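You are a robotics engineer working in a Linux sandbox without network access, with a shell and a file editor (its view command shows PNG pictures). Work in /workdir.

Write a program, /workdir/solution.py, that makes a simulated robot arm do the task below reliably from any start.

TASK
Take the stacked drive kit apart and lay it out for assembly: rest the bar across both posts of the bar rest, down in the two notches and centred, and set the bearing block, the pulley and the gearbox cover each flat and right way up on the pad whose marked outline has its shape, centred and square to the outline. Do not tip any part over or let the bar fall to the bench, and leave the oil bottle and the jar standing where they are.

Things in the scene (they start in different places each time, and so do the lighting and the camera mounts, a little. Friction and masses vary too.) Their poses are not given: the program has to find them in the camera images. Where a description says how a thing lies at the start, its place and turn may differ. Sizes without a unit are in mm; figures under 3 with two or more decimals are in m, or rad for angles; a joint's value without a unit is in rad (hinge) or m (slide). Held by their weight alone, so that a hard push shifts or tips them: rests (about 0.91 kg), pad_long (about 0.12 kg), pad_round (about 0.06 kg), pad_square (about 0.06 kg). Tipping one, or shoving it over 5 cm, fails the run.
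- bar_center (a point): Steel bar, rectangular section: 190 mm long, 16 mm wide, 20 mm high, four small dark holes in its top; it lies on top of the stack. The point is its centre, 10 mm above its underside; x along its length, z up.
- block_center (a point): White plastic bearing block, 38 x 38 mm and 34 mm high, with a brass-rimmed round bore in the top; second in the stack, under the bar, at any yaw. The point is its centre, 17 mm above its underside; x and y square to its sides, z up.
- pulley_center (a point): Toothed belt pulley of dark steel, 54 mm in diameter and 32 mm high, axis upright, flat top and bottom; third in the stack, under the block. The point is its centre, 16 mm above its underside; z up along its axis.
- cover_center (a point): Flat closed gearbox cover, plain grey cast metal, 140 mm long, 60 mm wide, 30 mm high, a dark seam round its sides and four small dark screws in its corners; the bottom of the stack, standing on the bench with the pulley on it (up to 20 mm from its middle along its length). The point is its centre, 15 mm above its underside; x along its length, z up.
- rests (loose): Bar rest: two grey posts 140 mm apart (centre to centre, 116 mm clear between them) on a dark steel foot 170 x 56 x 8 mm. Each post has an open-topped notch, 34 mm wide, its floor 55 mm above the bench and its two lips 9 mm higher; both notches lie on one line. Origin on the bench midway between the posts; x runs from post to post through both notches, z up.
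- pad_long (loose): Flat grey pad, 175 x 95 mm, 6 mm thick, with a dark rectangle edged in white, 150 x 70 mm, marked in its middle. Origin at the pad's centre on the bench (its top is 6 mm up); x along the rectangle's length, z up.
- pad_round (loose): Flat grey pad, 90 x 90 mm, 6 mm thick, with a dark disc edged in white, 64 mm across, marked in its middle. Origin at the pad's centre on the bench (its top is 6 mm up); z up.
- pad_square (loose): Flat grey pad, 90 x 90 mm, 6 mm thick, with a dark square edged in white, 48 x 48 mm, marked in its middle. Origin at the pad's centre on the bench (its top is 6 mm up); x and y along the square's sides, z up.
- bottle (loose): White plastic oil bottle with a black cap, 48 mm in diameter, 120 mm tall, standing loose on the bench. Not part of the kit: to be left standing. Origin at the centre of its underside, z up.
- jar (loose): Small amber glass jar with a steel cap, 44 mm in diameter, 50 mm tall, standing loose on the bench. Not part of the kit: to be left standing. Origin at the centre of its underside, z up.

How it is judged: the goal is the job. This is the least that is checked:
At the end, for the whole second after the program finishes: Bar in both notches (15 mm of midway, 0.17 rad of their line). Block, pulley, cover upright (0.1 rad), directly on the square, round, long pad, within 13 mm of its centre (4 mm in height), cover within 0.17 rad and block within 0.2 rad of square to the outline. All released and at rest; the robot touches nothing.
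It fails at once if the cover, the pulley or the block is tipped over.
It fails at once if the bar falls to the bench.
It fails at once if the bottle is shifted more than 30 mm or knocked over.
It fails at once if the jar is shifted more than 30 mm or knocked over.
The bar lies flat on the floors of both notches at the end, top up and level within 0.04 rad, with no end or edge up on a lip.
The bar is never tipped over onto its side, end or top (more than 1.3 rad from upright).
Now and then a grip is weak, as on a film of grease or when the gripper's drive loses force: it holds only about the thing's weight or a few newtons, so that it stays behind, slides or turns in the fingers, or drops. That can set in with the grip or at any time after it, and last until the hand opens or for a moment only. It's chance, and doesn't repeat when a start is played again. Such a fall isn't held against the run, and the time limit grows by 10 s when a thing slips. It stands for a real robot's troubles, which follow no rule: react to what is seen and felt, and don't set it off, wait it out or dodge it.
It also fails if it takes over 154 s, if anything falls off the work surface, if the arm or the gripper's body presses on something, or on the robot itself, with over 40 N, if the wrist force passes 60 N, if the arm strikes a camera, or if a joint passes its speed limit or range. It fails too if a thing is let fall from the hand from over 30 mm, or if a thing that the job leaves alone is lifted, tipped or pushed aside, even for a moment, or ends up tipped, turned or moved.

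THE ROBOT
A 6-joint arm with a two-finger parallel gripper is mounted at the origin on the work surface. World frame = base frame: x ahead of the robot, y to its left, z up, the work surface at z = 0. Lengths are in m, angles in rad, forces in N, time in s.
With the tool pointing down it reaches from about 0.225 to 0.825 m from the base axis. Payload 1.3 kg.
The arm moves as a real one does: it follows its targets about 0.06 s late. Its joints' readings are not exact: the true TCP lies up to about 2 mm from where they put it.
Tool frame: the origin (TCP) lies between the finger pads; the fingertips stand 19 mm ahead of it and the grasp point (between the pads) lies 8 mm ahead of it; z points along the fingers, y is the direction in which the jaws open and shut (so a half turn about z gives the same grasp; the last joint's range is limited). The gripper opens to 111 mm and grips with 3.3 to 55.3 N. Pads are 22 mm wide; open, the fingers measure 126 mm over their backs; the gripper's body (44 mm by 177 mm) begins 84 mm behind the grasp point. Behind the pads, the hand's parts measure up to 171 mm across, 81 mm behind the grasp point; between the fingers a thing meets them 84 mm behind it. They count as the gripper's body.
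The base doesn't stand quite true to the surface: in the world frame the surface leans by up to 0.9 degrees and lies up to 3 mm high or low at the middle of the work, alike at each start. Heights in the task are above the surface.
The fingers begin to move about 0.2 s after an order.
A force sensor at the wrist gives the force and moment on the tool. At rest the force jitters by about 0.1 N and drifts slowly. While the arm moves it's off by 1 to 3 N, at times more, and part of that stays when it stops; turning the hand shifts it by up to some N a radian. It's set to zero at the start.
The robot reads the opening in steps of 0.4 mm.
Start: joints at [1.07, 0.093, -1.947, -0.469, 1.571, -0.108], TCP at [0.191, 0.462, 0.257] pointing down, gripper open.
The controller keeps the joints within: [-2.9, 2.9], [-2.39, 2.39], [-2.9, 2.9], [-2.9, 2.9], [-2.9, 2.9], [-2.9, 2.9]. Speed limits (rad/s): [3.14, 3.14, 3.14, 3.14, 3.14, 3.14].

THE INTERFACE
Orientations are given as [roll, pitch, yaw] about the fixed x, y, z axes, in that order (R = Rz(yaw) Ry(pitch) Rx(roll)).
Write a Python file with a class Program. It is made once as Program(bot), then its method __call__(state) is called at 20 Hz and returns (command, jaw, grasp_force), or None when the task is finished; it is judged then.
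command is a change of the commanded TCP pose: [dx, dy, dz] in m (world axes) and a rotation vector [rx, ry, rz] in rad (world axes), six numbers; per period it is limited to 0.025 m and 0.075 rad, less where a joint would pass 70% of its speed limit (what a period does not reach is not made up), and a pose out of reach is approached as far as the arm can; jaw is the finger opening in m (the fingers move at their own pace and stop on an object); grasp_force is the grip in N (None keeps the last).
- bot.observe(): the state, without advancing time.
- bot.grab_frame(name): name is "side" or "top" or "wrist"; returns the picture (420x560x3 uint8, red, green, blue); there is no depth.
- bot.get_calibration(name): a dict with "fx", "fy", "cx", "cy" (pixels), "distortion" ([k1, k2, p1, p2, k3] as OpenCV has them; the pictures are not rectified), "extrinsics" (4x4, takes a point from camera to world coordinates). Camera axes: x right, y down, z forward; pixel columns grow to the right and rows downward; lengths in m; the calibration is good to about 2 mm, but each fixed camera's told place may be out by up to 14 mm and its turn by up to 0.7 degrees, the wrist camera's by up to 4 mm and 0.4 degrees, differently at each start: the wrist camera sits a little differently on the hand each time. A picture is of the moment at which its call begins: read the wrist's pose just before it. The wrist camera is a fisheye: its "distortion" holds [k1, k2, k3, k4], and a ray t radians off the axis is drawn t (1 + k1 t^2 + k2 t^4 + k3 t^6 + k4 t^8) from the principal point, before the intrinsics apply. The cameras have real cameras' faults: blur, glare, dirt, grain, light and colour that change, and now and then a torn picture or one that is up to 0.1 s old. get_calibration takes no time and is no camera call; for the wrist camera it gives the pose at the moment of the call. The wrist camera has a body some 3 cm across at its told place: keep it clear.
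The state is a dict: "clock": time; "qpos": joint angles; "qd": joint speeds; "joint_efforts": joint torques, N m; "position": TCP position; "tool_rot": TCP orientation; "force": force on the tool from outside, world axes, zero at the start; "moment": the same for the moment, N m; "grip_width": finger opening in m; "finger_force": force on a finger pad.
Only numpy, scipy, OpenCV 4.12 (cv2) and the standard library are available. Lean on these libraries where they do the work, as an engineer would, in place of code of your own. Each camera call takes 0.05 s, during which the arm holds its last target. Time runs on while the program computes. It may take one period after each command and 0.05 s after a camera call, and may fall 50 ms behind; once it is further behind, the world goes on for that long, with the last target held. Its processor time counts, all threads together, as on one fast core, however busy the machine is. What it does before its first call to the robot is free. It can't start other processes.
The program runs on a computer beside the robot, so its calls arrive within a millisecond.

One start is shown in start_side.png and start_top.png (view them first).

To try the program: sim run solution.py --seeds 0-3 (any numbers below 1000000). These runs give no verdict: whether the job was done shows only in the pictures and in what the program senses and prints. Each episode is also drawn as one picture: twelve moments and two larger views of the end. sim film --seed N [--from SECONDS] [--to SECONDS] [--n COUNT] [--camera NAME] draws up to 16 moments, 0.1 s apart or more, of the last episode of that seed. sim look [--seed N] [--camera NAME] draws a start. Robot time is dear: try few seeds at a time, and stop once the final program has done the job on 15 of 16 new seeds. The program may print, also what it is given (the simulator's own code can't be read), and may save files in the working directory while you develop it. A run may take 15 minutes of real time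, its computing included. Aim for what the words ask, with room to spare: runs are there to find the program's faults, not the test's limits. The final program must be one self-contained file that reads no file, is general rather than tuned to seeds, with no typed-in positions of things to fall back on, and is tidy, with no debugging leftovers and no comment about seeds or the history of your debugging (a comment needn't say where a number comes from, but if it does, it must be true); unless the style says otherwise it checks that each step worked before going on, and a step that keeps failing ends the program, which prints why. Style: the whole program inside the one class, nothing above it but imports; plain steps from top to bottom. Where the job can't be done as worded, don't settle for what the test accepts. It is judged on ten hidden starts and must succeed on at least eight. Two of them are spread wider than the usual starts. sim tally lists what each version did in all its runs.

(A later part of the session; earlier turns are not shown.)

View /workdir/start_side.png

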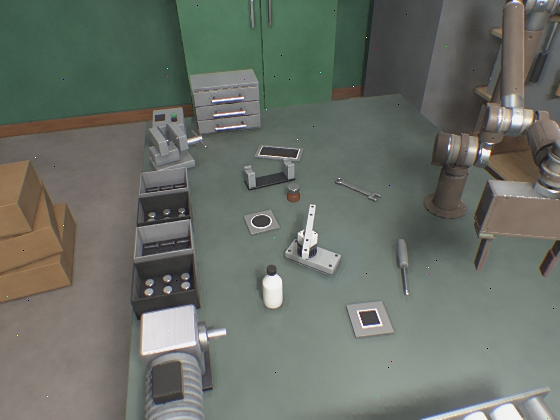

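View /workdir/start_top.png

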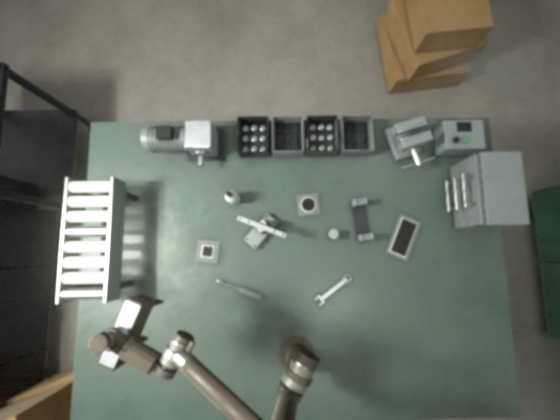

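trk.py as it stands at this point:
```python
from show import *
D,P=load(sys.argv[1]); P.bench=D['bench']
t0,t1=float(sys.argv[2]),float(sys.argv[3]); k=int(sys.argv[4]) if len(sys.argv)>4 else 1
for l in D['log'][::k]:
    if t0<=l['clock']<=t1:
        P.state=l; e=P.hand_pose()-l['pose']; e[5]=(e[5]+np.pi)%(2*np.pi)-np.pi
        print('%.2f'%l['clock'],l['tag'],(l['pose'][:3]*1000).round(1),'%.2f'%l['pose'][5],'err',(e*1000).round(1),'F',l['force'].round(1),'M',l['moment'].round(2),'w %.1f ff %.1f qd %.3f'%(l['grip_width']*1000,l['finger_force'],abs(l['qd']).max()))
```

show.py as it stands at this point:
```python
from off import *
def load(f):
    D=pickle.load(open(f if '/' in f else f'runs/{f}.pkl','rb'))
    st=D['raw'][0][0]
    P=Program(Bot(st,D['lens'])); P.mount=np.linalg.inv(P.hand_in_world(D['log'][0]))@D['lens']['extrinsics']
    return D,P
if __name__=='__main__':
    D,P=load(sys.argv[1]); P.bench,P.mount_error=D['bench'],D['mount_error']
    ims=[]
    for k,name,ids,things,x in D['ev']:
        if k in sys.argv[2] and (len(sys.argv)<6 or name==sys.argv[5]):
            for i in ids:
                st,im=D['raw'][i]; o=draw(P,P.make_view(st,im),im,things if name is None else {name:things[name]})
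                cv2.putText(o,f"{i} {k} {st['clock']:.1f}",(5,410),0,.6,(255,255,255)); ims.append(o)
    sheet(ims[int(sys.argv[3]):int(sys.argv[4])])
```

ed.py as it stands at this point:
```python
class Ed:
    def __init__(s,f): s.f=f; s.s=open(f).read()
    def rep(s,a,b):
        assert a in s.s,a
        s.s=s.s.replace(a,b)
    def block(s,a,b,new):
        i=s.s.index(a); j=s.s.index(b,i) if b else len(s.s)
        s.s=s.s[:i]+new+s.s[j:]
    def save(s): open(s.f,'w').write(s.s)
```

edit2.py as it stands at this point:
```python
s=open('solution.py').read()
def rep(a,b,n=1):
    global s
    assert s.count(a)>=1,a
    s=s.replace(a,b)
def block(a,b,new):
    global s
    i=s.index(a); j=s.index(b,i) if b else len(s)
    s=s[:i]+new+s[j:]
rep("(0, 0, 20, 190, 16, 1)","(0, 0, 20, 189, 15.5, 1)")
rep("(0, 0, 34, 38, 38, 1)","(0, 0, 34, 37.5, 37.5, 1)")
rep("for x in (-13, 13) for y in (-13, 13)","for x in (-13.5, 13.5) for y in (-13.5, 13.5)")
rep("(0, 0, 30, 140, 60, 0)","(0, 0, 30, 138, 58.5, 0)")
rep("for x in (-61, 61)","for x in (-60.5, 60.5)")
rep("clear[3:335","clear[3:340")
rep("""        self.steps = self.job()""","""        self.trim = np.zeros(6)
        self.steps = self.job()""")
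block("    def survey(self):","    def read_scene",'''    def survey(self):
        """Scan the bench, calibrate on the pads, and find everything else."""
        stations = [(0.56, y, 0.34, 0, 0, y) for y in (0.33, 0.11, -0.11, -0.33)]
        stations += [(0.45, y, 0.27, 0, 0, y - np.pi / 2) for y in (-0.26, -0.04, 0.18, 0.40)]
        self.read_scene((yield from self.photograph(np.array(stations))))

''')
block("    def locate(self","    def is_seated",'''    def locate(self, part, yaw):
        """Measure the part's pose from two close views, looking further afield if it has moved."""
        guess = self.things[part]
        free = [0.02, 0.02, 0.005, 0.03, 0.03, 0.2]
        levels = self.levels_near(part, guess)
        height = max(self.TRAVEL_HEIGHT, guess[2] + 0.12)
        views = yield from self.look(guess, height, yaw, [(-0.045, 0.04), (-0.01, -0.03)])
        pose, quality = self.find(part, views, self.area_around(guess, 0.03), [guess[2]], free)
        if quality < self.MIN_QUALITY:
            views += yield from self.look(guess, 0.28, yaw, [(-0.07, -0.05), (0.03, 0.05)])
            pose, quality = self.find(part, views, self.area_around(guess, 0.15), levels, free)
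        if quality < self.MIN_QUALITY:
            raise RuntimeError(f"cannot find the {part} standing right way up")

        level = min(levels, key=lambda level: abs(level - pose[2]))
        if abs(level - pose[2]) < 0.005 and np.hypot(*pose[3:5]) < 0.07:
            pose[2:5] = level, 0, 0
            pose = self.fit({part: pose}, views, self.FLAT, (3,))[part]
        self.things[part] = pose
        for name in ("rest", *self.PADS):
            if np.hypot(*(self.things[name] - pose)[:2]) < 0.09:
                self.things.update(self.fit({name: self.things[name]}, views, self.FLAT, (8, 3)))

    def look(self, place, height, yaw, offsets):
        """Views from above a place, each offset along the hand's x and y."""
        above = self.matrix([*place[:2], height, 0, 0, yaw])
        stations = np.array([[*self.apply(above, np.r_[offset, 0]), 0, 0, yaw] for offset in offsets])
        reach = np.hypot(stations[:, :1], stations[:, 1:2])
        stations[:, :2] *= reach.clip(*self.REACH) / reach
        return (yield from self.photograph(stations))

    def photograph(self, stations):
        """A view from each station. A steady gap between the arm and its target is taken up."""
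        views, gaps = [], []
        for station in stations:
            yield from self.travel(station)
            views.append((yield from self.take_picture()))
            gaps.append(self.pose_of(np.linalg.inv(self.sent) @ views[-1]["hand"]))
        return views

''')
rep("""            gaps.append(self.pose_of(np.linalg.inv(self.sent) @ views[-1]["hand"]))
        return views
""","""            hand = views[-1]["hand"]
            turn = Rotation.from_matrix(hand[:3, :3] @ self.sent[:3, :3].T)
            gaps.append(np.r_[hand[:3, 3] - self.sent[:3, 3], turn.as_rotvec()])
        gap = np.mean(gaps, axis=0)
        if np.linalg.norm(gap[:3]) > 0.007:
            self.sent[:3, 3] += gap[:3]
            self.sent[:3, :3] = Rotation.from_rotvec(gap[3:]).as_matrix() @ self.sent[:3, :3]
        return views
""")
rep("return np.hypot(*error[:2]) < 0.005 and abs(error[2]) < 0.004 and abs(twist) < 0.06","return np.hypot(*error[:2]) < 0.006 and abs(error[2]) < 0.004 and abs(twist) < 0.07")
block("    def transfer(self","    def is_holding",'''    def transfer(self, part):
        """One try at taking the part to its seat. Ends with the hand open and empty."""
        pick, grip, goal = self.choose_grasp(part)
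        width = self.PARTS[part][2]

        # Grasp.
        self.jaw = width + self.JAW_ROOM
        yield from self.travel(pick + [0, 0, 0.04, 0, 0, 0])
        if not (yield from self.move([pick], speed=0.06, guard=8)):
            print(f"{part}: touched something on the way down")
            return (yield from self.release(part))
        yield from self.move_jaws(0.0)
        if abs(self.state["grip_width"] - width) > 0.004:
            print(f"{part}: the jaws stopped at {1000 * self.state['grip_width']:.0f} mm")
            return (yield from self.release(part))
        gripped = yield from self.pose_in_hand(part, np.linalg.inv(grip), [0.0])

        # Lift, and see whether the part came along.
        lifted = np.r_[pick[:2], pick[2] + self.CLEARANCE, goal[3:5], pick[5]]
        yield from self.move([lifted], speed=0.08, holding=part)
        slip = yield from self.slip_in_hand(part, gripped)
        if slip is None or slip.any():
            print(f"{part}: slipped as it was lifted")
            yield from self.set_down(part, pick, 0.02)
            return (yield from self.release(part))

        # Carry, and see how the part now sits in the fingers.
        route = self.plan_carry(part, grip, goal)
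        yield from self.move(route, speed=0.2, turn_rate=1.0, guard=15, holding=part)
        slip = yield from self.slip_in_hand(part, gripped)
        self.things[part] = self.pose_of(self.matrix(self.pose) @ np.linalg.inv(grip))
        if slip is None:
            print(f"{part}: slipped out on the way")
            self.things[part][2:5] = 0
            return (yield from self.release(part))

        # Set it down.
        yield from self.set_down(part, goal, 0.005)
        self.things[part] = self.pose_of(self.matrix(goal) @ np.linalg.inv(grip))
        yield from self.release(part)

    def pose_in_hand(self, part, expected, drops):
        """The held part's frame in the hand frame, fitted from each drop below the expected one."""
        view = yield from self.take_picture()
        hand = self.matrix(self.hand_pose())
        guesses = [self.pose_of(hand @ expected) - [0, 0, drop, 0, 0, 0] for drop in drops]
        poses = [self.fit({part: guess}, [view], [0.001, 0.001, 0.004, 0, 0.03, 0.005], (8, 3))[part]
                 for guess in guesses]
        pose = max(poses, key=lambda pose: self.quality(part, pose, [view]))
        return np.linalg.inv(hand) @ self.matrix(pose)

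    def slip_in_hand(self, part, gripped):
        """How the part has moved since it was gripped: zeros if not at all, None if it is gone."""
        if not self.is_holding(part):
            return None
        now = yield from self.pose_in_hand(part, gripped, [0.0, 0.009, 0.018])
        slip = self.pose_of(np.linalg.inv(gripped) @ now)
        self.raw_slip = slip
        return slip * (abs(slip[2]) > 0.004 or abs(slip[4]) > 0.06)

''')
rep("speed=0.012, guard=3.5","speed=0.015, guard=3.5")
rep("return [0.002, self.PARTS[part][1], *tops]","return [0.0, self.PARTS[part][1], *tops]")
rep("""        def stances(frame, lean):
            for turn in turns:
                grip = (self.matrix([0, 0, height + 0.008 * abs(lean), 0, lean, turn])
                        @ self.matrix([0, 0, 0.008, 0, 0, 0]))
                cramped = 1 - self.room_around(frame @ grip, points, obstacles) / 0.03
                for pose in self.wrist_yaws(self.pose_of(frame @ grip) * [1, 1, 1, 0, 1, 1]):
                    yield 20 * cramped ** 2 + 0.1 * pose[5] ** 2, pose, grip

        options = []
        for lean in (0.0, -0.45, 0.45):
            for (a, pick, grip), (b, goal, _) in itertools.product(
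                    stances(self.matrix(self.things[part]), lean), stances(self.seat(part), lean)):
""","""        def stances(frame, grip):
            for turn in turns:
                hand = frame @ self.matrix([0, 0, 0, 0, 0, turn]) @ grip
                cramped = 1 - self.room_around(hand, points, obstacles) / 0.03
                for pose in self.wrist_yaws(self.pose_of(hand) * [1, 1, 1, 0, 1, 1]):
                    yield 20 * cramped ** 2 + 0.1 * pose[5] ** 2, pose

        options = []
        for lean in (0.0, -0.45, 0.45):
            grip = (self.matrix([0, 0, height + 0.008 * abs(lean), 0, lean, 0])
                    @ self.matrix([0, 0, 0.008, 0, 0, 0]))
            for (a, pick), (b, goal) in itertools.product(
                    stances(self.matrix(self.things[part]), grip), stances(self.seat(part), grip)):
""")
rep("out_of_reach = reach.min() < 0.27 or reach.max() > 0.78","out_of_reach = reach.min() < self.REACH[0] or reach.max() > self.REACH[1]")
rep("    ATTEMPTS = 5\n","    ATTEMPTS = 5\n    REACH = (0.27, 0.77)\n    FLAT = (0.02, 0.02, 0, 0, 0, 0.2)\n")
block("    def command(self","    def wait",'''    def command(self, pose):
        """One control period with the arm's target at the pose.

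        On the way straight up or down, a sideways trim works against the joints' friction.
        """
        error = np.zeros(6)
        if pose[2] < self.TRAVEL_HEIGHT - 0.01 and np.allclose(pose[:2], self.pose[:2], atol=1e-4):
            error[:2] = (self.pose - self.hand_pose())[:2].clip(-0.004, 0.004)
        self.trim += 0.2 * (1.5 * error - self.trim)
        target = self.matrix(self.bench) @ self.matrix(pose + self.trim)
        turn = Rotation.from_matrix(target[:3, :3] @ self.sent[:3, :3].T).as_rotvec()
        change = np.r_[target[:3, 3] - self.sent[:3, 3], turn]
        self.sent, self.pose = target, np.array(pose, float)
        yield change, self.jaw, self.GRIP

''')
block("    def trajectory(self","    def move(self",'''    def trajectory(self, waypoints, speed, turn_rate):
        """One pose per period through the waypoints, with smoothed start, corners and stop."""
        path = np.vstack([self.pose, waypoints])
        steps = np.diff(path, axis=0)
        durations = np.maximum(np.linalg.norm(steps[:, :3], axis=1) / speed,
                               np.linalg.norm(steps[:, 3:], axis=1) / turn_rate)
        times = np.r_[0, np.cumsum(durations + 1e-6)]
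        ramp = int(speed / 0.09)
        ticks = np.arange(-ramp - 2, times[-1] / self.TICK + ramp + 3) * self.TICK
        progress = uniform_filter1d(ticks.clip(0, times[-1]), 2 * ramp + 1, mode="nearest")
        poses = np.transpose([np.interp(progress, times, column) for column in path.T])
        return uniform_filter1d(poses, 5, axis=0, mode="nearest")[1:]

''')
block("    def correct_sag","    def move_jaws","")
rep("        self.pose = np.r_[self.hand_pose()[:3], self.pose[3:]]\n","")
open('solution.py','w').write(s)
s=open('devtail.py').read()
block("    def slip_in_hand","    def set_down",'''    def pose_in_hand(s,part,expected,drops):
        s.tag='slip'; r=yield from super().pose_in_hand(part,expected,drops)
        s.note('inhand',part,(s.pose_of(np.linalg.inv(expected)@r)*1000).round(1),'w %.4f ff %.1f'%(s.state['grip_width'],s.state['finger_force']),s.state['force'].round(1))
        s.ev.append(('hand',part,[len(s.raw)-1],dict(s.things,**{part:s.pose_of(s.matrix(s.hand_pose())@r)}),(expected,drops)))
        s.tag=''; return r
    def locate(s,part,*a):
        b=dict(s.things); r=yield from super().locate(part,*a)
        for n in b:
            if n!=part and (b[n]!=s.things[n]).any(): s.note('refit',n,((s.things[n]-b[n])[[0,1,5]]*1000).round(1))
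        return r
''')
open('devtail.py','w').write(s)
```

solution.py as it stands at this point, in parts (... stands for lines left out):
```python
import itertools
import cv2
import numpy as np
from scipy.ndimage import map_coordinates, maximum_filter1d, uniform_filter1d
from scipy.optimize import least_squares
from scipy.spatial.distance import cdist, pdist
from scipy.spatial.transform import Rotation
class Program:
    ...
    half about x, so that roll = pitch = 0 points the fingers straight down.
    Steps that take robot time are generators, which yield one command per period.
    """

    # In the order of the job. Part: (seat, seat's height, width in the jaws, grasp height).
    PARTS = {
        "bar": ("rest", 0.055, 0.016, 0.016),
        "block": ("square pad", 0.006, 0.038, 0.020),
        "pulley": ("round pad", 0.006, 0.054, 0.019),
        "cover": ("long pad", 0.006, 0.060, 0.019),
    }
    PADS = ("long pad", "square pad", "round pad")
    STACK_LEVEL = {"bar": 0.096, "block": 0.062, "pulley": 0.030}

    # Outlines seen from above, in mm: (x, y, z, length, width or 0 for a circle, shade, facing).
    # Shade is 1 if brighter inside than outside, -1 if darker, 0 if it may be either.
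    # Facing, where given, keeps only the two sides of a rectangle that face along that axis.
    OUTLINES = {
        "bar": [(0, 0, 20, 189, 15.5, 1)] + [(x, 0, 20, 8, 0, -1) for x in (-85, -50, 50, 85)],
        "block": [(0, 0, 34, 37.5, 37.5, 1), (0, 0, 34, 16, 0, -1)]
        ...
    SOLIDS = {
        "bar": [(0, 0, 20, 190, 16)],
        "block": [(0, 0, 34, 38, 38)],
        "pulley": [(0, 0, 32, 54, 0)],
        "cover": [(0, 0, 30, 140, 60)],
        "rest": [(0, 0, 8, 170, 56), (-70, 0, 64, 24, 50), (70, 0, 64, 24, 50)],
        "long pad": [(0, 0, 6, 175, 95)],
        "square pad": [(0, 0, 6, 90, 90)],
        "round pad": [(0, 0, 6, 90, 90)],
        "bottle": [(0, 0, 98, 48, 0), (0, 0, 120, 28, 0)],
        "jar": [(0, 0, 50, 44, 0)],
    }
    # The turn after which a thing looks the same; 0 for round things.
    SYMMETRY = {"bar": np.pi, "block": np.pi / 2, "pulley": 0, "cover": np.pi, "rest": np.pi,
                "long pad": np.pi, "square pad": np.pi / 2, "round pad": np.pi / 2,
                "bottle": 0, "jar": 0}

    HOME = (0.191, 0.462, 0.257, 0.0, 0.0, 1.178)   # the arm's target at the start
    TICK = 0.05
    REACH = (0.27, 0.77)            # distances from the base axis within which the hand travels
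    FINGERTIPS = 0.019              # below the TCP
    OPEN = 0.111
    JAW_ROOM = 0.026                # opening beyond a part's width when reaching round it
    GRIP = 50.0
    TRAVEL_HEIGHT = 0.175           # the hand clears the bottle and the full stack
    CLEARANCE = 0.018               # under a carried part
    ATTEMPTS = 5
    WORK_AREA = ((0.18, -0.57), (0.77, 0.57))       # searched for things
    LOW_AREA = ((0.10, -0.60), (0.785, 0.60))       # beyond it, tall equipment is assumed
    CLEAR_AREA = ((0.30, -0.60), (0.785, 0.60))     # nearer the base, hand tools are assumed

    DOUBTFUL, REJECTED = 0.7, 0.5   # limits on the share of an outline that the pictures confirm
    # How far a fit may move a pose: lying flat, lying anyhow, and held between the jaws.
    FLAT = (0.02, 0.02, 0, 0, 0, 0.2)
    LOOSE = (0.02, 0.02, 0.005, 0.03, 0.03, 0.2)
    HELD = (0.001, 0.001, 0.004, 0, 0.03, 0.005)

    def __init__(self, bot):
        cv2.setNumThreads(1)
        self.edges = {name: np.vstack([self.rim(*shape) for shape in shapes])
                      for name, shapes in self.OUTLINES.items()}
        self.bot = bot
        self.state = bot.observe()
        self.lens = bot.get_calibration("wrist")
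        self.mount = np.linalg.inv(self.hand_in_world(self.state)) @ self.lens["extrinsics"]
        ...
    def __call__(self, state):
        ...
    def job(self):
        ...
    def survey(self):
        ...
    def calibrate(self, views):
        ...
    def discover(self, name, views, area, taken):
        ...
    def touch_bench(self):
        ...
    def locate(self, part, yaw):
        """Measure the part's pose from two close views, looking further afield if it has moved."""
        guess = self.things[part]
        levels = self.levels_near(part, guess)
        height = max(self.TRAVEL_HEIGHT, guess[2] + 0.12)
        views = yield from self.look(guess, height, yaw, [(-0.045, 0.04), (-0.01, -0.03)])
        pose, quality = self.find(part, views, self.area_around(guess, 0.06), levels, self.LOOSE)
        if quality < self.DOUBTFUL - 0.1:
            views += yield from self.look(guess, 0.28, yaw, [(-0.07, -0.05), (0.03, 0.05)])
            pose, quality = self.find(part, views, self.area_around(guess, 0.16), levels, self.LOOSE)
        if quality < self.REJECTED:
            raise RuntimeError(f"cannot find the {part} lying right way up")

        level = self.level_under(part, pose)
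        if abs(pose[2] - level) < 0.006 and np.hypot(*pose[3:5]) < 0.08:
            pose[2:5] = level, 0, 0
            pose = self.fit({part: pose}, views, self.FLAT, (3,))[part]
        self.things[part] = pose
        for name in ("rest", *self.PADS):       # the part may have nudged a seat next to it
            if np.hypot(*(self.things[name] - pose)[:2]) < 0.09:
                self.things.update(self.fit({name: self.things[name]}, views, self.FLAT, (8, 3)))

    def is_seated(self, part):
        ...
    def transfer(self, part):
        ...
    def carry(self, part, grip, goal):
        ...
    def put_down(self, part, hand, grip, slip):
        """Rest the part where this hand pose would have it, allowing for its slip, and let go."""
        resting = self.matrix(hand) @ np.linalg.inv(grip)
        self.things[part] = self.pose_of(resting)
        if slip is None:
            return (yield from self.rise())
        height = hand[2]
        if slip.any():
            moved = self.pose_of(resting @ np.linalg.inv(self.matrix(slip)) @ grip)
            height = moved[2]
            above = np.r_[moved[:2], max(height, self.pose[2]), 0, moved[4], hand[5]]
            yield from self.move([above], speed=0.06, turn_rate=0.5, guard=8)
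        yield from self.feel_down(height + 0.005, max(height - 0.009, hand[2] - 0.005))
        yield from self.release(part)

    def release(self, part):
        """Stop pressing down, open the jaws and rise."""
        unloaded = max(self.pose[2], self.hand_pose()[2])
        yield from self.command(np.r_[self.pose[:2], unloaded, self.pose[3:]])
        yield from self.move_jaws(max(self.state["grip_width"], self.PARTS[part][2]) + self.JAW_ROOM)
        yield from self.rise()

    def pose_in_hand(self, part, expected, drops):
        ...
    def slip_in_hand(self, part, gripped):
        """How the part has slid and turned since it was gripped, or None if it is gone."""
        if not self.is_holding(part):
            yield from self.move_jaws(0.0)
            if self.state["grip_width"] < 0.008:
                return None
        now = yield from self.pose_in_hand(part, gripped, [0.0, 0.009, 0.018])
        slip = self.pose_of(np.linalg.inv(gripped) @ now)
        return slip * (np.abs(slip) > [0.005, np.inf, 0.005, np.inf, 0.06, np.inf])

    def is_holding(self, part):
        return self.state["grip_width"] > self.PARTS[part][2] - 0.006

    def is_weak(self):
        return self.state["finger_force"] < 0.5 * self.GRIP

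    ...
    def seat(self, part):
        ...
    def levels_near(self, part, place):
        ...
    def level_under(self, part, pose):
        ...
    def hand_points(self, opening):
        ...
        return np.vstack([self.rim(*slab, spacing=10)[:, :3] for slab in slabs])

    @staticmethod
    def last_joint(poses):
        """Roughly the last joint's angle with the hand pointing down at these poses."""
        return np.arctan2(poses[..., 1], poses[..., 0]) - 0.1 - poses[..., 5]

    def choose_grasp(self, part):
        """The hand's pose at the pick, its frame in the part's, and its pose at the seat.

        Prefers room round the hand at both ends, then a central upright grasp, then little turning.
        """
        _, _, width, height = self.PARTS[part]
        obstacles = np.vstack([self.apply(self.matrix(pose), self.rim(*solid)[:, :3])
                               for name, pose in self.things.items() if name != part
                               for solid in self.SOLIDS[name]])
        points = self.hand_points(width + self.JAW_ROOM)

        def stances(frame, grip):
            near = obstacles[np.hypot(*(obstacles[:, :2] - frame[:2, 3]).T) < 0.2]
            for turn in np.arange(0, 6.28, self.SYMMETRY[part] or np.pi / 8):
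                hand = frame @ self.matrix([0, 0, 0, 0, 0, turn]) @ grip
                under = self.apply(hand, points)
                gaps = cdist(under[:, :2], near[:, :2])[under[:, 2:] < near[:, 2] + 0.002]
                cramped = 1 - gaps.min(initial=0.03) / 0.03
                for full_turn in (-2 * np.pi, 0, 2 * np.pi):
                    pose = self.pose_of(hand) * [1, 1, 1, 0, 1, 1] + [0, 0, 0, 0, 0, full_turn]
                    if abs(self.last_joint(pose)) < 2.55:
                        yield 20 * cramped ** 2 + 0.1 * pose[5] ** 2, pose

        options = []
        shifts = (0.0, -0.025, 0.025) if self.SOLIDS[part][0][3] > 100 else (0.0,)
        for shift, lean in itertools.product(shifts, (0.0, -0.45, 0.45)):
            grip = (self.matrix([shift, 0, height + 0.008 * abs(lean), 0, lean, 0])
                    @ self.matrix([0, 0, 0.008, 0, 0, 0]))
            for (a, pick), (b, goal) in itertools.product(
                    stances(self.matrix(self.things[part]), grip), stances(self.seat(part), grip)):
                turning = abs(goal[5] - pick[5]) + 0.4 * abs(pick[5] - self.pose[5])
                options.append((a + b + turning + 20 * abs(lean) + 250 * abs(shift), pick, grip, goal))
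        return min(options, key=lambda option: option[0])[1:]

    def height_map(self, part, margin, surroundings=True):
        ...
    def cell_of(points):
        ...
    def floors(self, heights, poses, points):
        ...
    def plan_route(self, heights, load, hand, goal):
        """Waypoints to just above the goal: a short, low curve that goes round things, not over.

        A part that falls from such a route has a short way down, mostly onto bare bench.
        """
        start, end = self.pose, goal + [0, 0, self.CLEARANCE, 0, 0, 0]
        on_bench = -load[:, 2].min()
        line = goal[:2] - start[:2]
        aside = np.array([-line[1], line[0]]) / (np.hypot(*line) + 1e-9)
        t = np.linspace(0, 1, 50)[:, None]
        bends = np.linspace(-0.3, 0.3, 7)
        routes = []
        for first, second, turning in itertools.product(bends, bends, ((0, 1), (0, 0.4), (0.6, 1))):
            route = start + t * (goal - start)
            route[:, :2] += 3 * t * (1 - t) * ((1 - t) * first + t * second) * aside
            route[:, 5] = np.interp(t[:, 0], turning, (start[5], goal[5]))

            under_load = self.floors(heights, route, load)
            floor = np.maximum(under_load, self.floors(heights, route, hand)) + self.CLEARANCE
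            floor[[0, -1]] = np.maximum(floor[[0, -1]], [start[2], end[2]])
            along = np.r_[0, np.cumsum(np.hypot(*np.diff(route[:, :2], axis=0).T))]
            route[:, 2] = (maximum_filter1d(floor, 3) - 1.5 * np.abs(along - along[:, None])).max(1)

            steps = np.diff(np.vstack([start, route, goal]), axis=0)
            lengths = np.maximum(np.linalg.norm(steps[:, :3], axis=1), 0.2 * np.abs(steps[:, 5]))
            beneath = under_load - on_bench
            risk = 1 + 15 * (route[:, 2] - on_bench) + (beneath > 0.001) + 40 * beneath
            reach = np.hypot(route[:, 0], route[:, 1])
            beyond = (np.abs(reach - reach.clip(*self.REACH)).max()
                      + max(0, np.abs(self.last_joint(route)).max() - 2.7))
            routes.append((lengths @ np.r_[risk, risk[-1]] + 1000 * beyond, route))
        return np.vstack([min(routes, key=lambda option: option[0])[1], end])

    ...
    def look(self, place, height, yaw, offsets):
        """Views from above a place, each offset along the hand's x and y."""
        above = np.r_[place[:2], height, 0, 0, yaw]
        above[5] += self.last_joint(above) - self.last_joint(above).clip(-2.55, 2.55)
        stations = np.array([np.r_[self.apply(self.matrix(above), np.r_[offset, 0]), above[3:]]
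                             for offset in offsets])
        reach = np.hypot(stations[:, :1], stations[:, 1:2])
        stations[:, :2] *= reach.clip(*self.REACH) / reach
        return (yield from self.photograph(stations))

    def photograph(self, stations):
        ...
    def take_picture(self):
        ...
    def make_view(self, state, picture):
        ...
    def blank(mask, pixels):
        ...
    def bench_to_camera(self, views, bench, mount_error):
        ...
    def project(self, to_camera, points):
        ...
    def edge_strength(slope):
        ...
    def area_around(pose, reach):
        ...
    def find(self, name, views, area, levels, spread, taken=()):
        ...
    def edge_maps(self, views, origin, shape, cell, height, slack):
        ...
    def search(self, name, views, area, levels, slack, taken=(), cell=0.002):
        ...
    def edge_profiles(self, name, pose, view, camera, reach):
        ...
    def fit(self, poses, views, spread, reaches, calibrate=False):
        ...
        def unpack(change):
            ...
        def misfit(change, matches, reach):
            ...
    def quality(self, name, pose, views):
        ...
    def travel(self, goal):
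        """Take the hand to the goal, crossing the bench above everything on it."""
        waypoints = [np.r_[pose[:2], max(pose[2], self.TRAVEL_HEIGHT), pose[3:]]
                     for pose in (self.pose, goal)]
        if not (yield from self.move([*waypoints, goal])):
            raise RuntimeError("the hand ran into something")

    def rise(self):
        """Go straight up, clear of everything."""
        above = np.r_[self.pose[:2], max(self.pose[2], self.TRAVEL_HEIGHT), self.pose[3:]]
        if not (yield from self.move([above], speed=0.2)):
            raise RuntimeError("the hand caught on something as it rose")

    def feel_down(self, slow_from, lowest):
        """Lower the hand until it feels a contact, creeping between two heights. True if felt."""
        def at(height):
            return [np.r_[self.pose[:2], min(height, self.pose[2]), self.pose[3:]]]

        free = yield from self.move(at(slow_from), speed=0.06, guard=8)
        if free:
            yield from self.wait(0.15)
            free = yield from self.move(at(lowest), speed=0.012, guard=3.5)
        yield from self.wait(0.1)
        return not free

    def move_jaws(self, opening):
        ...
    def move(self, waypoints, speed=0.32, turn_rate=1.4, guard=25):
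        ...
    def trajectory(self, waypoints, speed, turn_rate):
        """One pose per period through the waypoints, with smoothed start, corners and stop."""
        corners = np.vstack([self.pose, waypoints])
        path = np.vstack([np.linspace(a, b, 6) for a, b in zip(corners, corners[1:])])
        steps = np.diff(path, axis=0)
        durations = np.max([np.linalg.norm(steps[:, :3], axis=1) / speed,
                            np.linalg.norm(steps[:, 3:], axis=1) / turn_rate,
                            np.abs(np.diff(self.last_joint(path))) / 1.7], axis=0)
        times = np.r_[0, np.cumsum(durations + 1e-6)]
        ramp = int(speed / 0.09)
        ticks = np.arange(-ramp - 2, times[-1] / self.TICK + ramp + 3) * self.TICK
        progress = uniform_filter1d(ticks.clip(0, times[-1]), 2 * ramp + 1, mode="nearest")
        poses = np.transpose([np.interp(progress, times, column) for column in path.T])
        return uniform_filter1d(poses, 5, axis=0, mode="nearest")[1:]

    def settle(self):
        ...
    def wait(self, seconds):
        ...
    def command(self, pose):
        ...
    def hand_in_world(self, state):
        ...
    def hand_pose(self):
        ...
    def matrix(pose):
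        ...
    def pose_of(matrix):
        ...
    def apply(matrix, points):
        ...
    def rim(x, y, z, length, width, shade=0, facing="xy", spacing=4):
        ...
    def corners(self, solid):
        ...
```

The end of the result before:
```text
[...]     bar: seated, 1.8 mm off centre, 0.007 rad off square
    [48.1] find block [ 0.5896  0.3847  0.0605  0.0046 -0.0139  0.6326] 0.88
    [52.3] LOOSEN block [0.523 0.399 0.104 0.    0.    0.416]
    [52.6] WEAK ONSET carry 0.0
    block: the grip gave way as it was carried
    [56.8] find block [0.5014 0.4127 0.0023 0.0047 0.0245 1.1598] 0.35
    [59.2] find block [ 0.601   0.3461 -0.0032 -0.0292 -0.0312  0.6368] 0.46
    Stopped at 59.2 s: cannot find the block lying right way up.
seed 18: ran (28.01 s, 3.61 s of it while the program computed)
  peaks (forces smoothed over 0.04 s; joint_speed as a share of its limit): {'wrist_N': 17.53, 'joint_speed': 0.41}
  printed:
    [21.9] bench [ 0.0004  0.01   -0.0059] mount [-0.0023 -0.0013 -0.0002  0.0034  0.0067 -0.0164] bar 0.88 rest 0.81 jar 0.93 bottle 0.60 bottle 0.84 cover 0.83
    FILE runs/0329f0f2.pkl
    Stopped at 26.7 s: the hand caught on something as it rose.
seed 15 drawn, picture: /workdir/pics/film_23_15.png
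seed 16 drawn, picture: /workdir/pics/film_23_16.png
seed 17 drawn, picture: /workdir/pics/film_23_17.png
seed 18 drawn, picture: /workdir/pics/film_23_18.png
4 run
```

```bash
cd /workdir; python3 trk.py 0329f0f2 26 27 | cut -c1-150; python3 show.py 03af6441 find 4 10 block; cp m.png m2.png; python3 show.py 03044dd2 find 4 10 block; python3 -c "
import cv2,numpy as np
cv2.imwrite('m.png',np.vstack([cv2.imread('m2.png'),cv2.imread('m.png')]))"; sim film --seed 17 --from 52.2 --to 53.3 --n 12
```

View /workdir/m.png

```text
26.01 down [ 350.  -340.    20.2] -1.11 err [ 0.4 -0.   2.1  0.4  0.2 -0.1] F [ 1.6 -0.3 -0.7] M [-0.01  0.02 -0.05] w 20.1 ff 0.0 qd 0.040
26.06 down [ 350.  -340.    19.6] -1.11 err [ 0.4 -0.   2.1  0.4  0.1 -0.2] F [ 0.9 -0.1 -0.5] M [-0.02  0.01 -0.06] w 20.1 ff 0.0 qd 0.038
26.11 down [ 350. -340.   19.] -1.11 err [ 0.4 -0.1  2.1  0.3  0.1 -0.1] F [ 0.9 -0.3 -0.4] M [-0.03  0.02 -0.05] w 20.1 ff 0.0 qd 0.038
26.16 down [ 350.  -340.    18.4] -1.11 err [ 0.4 -0.1  2.1  0.2  0.1 -0.1] F [ 0.9 -0.1 -0.5] M [-0.01  0.01 -0.05] w 20.1 ff 0.0 qd 0.039
26.21 down [ 350.  -340.    17.8] -1.11 err [ 0.4 -0.1  2.1  0.2  0.1 -0.1] F [ 1.   0.1 -0.2] M [-0.01  0.02 -0.05] w 20.1 ff 0.0 qd 0.039
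26.26 down [ 350.  -340.    17.2] -1.11 err [ 0.4 -0.1  2.1  0.2  0.  -0.1] F [ 1.   0.1 -0.5] M [-0.01  0.02 -0.02] w 20.1 ff 0.0 qd 0.037
26.31 down [ 350.  -340.    16.6] -1.11 err [ 0.5 -0.2  2.5  0.3 -1.1  1.9] F [0.3 0.3 1.4] M [ 0.13  0.16 -0.03] w 20.1 ff 0.6 qd 0.042
26.36 down [ 350. -340.   16.] -1.11 err [ 0.5 -0.3  3.1  0.5 -2.5  3.8] F [0.1 0.9 1.6] M [ 0.13  0.14 -0.06] w 20.1 ff 0.3 qd 0.074
26.41 down [ 350.  -340.    15.4] -1.11 err [ 0.6 -0.4  3.7  0.6 -3.7  4.8] F [-4.1  5.4 14.3] M [ 1.31  1.11 -0.05] w 20.1 ff 8.2 qd 0.080
26.46 down [ 350.  -340.    15.4] -1.11 err [ 0.6 -0.4  3.6  0.6 -4.6  5.3] F [-6.7  9.  21.4] M [ 2.08  1.75 -0.05] w 20.1 ff 11.8 qd 0.033
26.51 down [ 350.  -340.    15.4] -1.11 err [ 0.6 -0.4  3.6  0.7 -4.8  5.5] F [-6.8  9.  21.1] M [ 2.09  1.74 -0.04] w 20.1 ff 11.4 qd 0.016
26.56  [ 350.  -340.    16.8] -1.11 err [ 0.6 -0.4  2.2  0.6 -4.8  5.5] F [-6.5  7.9 19.1] M [ 1.92  1.58 -0.02] w 20.1 ff 10.3 qd 0.008
26.61  [ 350. -340.   18.] -1.11 err [ 0.6 -0.4  1.   0.6 -4.8  5.5] F [-5.9  7.  17. ] M [ 1.7   1.42 -0.03] w 20.1 ff 9.2 qd 0.006
26.66  [ 350.  -340.    20.4] -1.11 err [ 0.6 -0.4 -1.3  0.6 -4.4  5.4] F [-3.8  4.6 12.4] M [ 1.06  0.9  -0.04] w 20.1 ff 6.7 qd 0.099
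26.71  [ 350.  -340.    24.4] -1.11 err [ 0.4 -0.2 -5.3  0.8 -0.3  4.5] F [ 2.6 -2.9 -0.1] M [-0.35 -0.25 -0.04] w 20.1 ff 0.9 qd 0.248
picture: /workdir/pics/part_0_17.png
```

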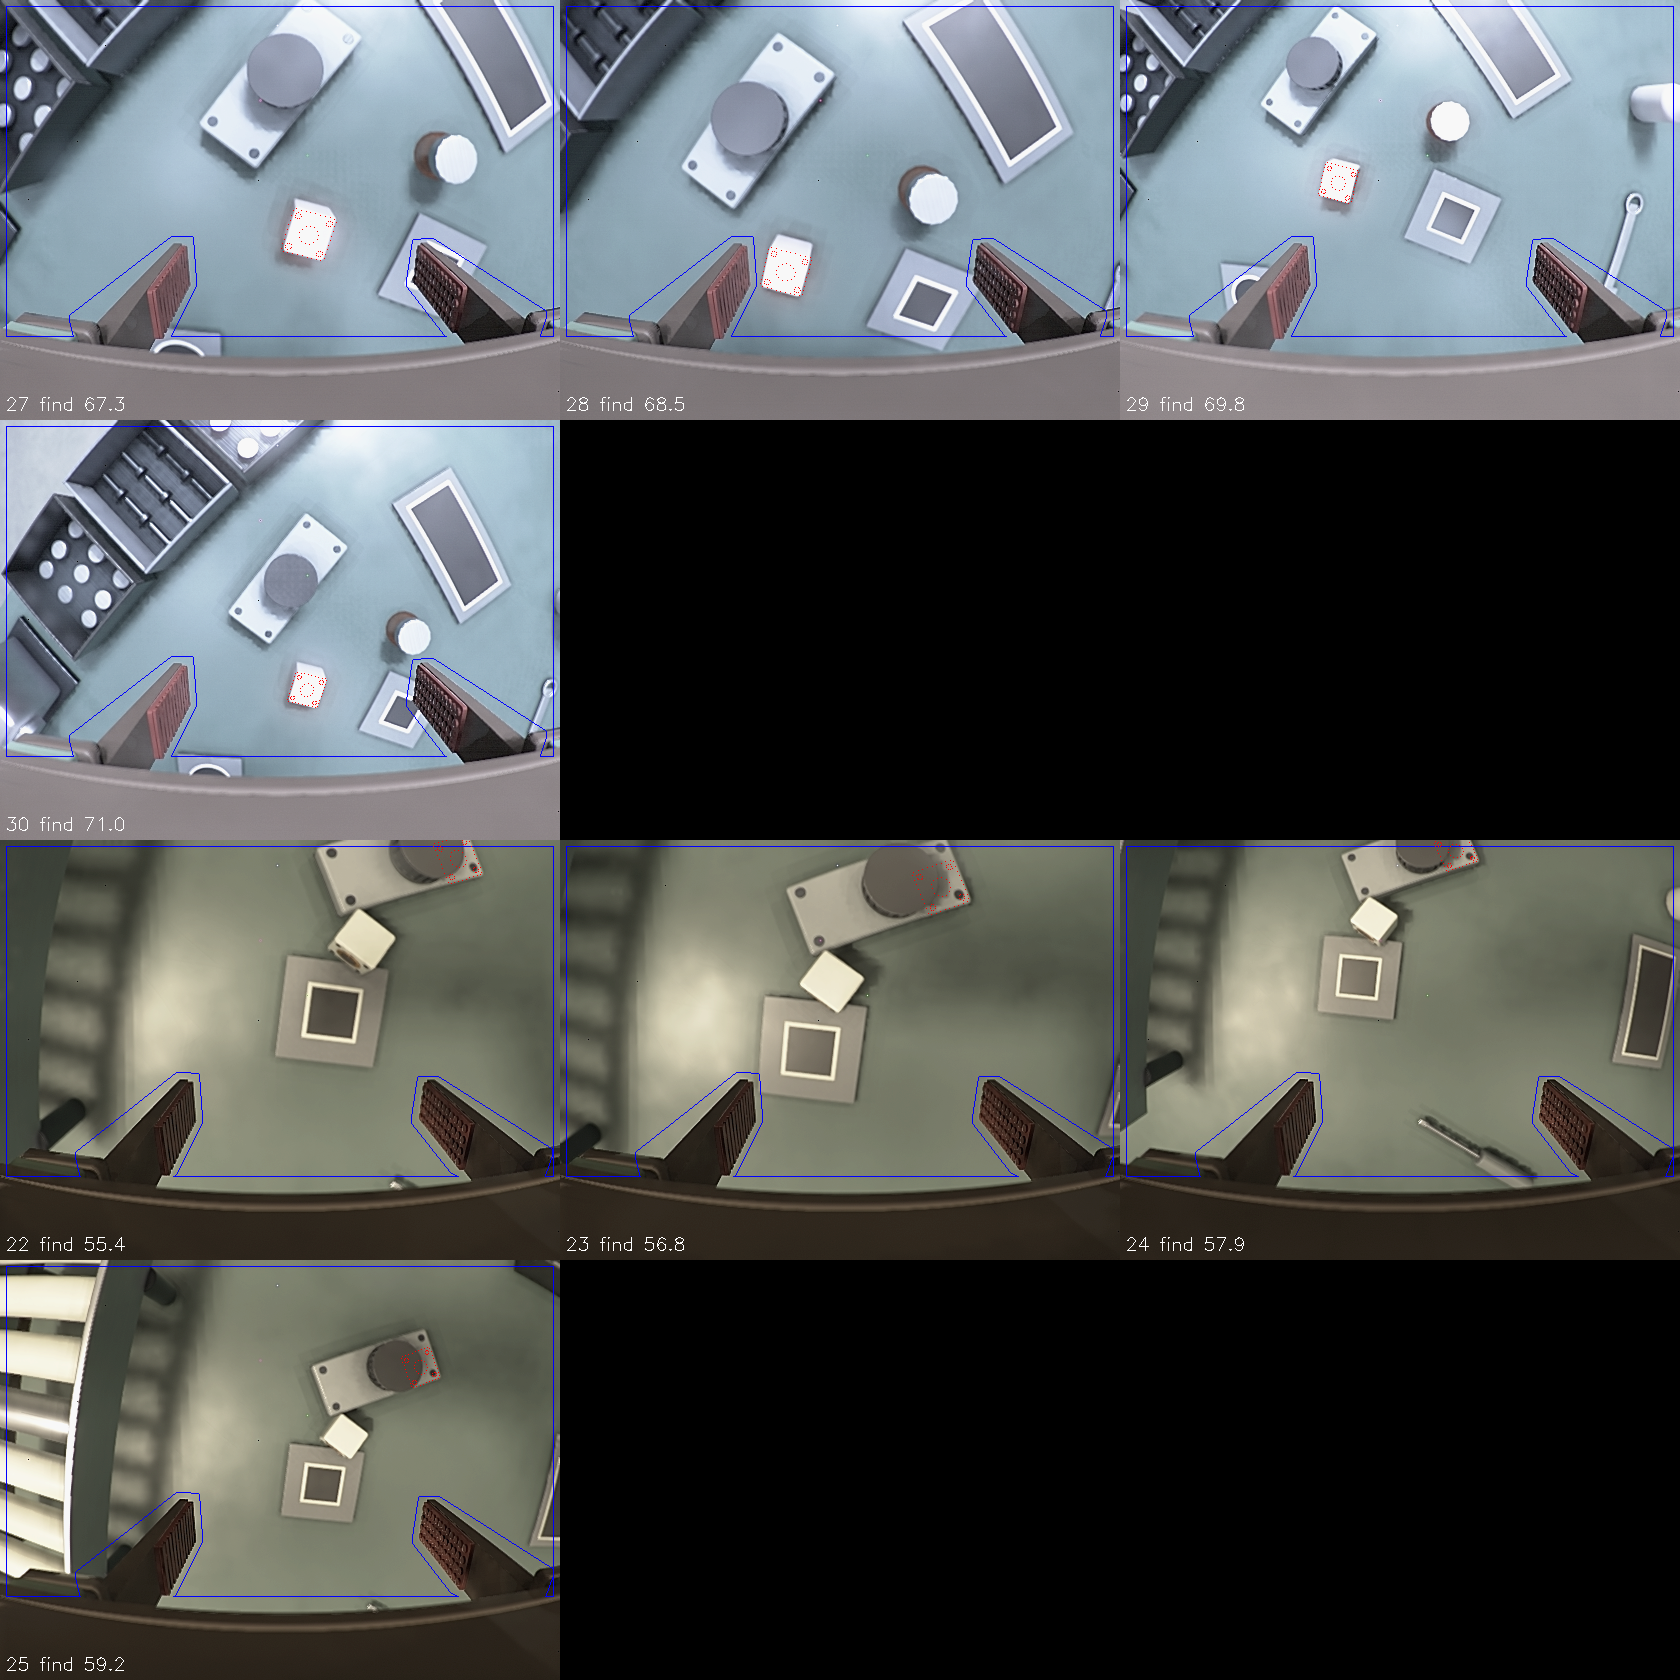

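```bash
cd /workdir; cat > stats.py <<'E'
from show import *
import os
n=0; Q={}
for f in sorted(glob.glob('runs/*.pkl'),key=os.path.getmtime):
    D,P=load(f); P.bench,P.mount_error=D['bench'],D['mount_error']; L=D['log']; i=0
    while i<len(L):
        if L[i]['jaw']==0:
            j=i
            while j<len(L) and L[j]['jaw']==0: j+=1
            S=[l for l in L[i:j]]; k=next((k for k,l in enumerate(S) if l['finger_force']>1),None); n+=1
            if k is not None:
                S=S[k+1:]; ff=np.array([l['finger_force'] for l in S])
                if len(ff) and ff.min()<45 and ff.min()>.5:
                    a=np.argmax(ff<45); print(f[5:13],'t %.1f w %.0f onset %.2f of %.2f dz %.0f'%(S[0]['clock'],1000*S[0]['grip_width'],S[a]['clock']-S[0]['clock'],S[-1]['clock']-S[0]['clock'],1000*(S[a]['position'][2]-S[0]['position'][2])),ff[a:a+22].round(0))
            i=j
        i+=1
    for k,name,ids,things,x in D['ev']:
        if k=='find' and len(ids)==2:
            P.things=things; views=[P.make_view(*D['raw'][i]) for i in ids]; p=things[name]; q=P.quality(name,p,views)
            if q<.5: continue
            fl=p.copy(); fl[2:5]=P.level_under(name,p),0,0
            fl=P.fit({name:fl},views,P.FLAT,(5,3))[name]
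            Q.setdefault(name,[]).append((P.quality(name,fl,views)-q,p[2]-fl[2],np.hypot(*p[3:5]),q))
print(n,'grasps')
for k,v in Q.items(): print(k,len(v),np.percentile(v,[0,5,50,95,100],axis=0).T.round(4).tolist())
E
python3 stats.py
```

```text
02c69fec t 119.1 w 61 onset 0.00 of 3.80 dz 0 [ 1. 50. 50. 50. 50. 50. 50. 50. 50. 50. 50. 50. 50. 50. 50. 50. 50. 50. 50. 50. 50. 50.]
046bc7b2 t 40.7 w 38 onset 0.15 of 2.30 dz 0 [21.  5.  4.  4.  4.  4.  4.  4.  4.  4.  4. 50. 50. 50. 50. 50. 50. 50. 50. 50. 50. 50.]
048718a9 t 56.6 w 53 onset 0.10 of 3.65 dz 0 [21.  9.  8.  8.  8.  8.  8.  8.  8.  8.  8.  8.  8.  8.  8.  8.  8.  8.  8.  8.  8.  8.]
0456396b t 55.7 w 53 onset 1.00 of 4.50 dz 17 [21. 50. 50. 50. 50. 50. 50. 50. 50. 50. 50. 50. 50. 50. 50. 50. 50. 50. 50. 50. 50. 50.]
0465fc09 t 26.9 w 16 onset 0.20 of 0.40 dz 0 [19. 16. 15. 15.]
038a5ca8 t 64.9 w 53 onset 0.70 of 3.75 dz 12 [24. 20. 50. 50. 50. 50. 50. 50. 50. 50. 50. 50. 50. 50. 50. 50. 50. 50. 50. 50. 50. 50.]
0476f509 t 33.5 w 16 onset 0.10 of 4.90 dz 0 [39. 37. 37. 37. 37. 37. 37. 37. 37. 37. 37. 37. 37. 37. 37. 37. 37. 37. 37. 37. 37. 37.]
85 grasps
bar 38 [[-0.001, -0.0004, 0.0002, 0.0038, 0.0187], [-0.0016, -0.0002, 0.0, 0.0, 0.0], [0.0, 0.0, 0.0, 0.0007, 0.0206], [0.7686, 0.8138, 0.8611, 0.8975, 0.8994]]
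block 37 [[-0.0173, -0.0038, 0.0024, 0.0215, 0.0327], [-0.0011, -0.0002, 0.0, 0.0, 0.0009], [0.0, 0.0, 0.0, 0.0174, 0.0315], [0.7236, 0.7652, 0.8563, 0.8898, 0.8972]]
pulley 40 [[-0.3143, -0.2705, 0.0126, 0.0479, 0.0775], [-0.006, -0.0017, 0.0, 0.0255, 0.034], [0.0, 0.0, 0.0, 0.0428, 0.0491], [0.5887, 0.6052, 0.7669, 0.8104, 0.8318]]
cover 35 [[-0.014, -0.0049, 0.001, 0.016, 0.0337], [-0.0054, -0.0051, 0.0, 0.0, 0.0], [0.0, 0.0, 0.0, 0.0338, 0.0359], [0.7802, 0.8042, 0.8452, 0.8806, 0.8843]]
```

```bash
cd /workdir; cat > edit6.py <<'E'
from ed import Ed
e=Ed('solution.py'); rep,block=e.rep,e.block
block("        level = self.level_under(part, pose)","        for name in (\"rest\", *self.PADS):",'''        flat = np.r_[pose[:2], self.level_under(part, pose), 0, 0, pose[5]]
        flat = self.fit({part: flat}, views, self.FLAT, (5, 3))[part]
        is_flat = (abs(pose[2] - flat[2]) < 0.005 and np.hypot(*pose[3:5]) < 0.06
                   or self.quality(part, flat, views) > quality - 0.05)
        self.things[part] = flat if is_flat else pose
''')
block('        """Stop pressing down, open','        yield from self.move_jaws(max','''        """Open the jaws and rise."""
''')
rep("""            free = yield from self.move(at(lowest), speed=0.012, guard=3.5)
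        yield from self.wait(0.1)
""","""            free = yield from self.move(at(lowest), speed=0.01, guard=3.5)
        if not free:    # the target runs ahead of the hand: bring it back, so as not to press
            self.pose[2] = max(self.pose[2], self.hand_pose()[2])
        yield from self.wait(0.15)
""")
block("        if not self.is_holding(part):\n            yield from self.move_jaws","    def is_holding",'''        now = yield from self.pose_in_hand(part, gripped, [0.0, 0.009, 0.018])
        if not self.is_holding(part):
            yield from self.move_jaws(0.0)
            if self.state["grip_width"] < 0.008:
                return None
        slip = self.pose_of(np.linalg.inv(gripped) @ now)
        return slip * (np.abs(slip) > self.UNSURE_SLIP)

''')
rep("""    HELD = (0.001, 0.001, 0.004, 0, 0.03, 0.005)
""","""    HELD = (0.001, 0.001, 0.004, 0, 0.03, 0.005)
    # One picture cannot show less slip than this; the jaws allow none in y, roll or yaw.
    UNSURE_SLIP = (0.0065, np.inf, 0.0065, np.inf, 0.07, np.inf)
""")
rep("max(height - 0.009, hand[2] - 0.005)","max(height - 0.01, hand[2] - 0.005)")
rep("REACH = (0.27, 0.77)","REACH = (0.30, 0.77)")
rep("""        reach = np.hypot(stations[:, :1], stations[:, 1:2])
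        stations[:, :2] *= reach.clip(*self.REACH) / reach
        return (yield from self.photograph(stations))""","""        return (yield from self.photograph(self.within_reach(stations)))""")
rep("""            reach = np.hypot(route[:, 0], route[:, 1])
            beyond = (np.abs(reach - reach.clip(*self.REACH)).max()
""","""            beyond = (np.abs(route - self.within_reach(route)).max()
""")
rep("""    def choose_grasp(self""",'''    def within_reach(self, poses):
        """The poses, moved towards or away from the base where they are out of reach."""
        reach = np.hypot(poses[:, :1], poses[:, 1:2])
        return np.c_[poses[:, :2] * reach.clip(*self.REACH) / reach, poses[:, 2:]]

    def choose_grasp(self''')
block("        waypoints = [np.r_[pose[:2], max(pose[2], self.TRAVEL","            raise RuntimeError(\"the hand ran",'''        start, end = self.raised(self.pose), self.raised(goal)
        between = self.within_reach(np.linspace(start, end, 10)[1:-1])
        if not (yield from self.move([start, *between, end, goal])):
''')
block("        above = np.r_[self.pose[:2], max(self.pose[2], self.TRAVEL","    def feel_down",'''        if not (yield from self.move([self.raised(self.pose)], speed=0.2)):
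            raise RuntimeError("the hand caught on something as it rose")

    def raised(self, pose):
        return np.r_[pose[:2], max(pose[2], self.TRAVEL_HEIGHT), pose[3:]]

''')
rep("""        corners = np.vstack([self.pose, waypoints])
        path = np.vstack([np.linspace(a, b, 6) for a, b in zip(corners, corners[1:])])
""","""        path = np.vstack([self.pose, waypoints])
""")
e.save()
E
python3 edit6.py
cat > mc.py <<'E'
from show import *
D,P=load('02b49a23'); rng=np.random.default_rng(int(sys.argv[1])); GAP=float(sys.argv[2])
def foot(n,p): return np.vstack([P.apply(P.matrix(p),P.rim(*s,spacing=3)[:,:3]) for s in P.SOLIDS[n]])
from scipy.spatial.distance import cdist
worst=[]; t0=time.time()
for it in range(40):
    T={}
    for n in ('cover','rest','long pad','square pad','round pad','bottle','jar'):
        while True:
            r,a=rng.uniform(.38,.76),rng.uniform(-1,1); p=np.array([r*np.cos(a),r*np.sin(a),0,0,0,rng.uniform(0,3.14)])
            if T and rng.random()<.5 and n in('bottle','jar'):
                b=rng.uniform(0,6.28); p[:2]=T[rng.choice(['cover','long pad','square pad'])][:2]+rng.uniform(.07,.12)*np.array([np.cos(b),np.sin(b)])
            if all(cdist(foot(n,p)[:,:2],foot(m,q)[:,:2]).min()>GAP and np.hypot(*(p-q)[:2])>.07 for m,q in T.items()): break
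        T[n]=p
        if n=='cover':
            for m in ('pulley','block','bar'): T[m]=np.r_[p[:2],P.STACK_LEVEL[m],0,0,rng.uniform(0,3.14)]
    P.things=T; P.pose=np.array([.5,0,.2,0,0,0.])
    for part in P.PARTS:
        pick,grip,goal=P.choose_grasp(part); w=P.PARTS[part][2]
        P.pose=pick+[0,0,.018,0,0,0]; P.state=dict(force=np.zeros(3),grip_width=w,finger_force=50); poses=[]
        for _ in P.carry(part,grip,goal): poses.append(P.pose)
        obs=np.vstack([foot(n,p) for n,p in T.items() if n!=part])
        load=P.apply(np.linalg.inv(grip),P.rim(*P.SOLIDS[part][0])[:,:3]*[1,1,0])
        def gap(pose,pts,dz):
            u=P.apply(P.matrix(pose),pts); return cdist(u[:,:2],obs[:,:2])[u[:,2:]<obs[:,2]+dz].min(initial=.05)
        g=min(gap(p,np.vstack([load,P.hand_points(w)]),.008) for p in poses[::2])
        ge=min(gap(p,P.hand_points(w+.026),0) for p in (pick,goal))
        poses=np.array(poses)
        worst.append((g,ge,len(poses)*.05,abs(P.last_joint(poses)).max(),poses[:,2].max(),np.hypot(*poses[:,:2].T).min(),abs(grip[0,3])>1e-4))
        if g<.008 or ge<.008: print(it,part,np.round(worst[-1],3),P.pose_of(grip))
        T[part]=P.pose_of(P.matrix(goal)@np.linalg.inv(grip)); P.pose=P.raised(goal)
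print('carry gap, end gap, time, q6, zmax, rmin, special'); print(np.percentile(worst,[0,5,50,95,100],axis=0),np.mean(worst,0)[-1])
E
python3 mc.py 0 0.015
```

```text
carry gap, end gap, time, q6, zmax, rmin, special
[[0.0147 0.0149 1.15   0.213  0.051  0.3479 0.    ]
 [0.0179 0.0274 1.55   0.3788 0.051  0.3827 0.    ]
 [0.029  0.05   2.975  1.064  0.108  0.4823 0.    ]
 [0.05   0.05   5.305  2.2179 0.1735 0.6487 0.    ]
 [0.05   0.05   7.25   2.5108 0.1756 0.7374 1.    ]] 0.0375
```

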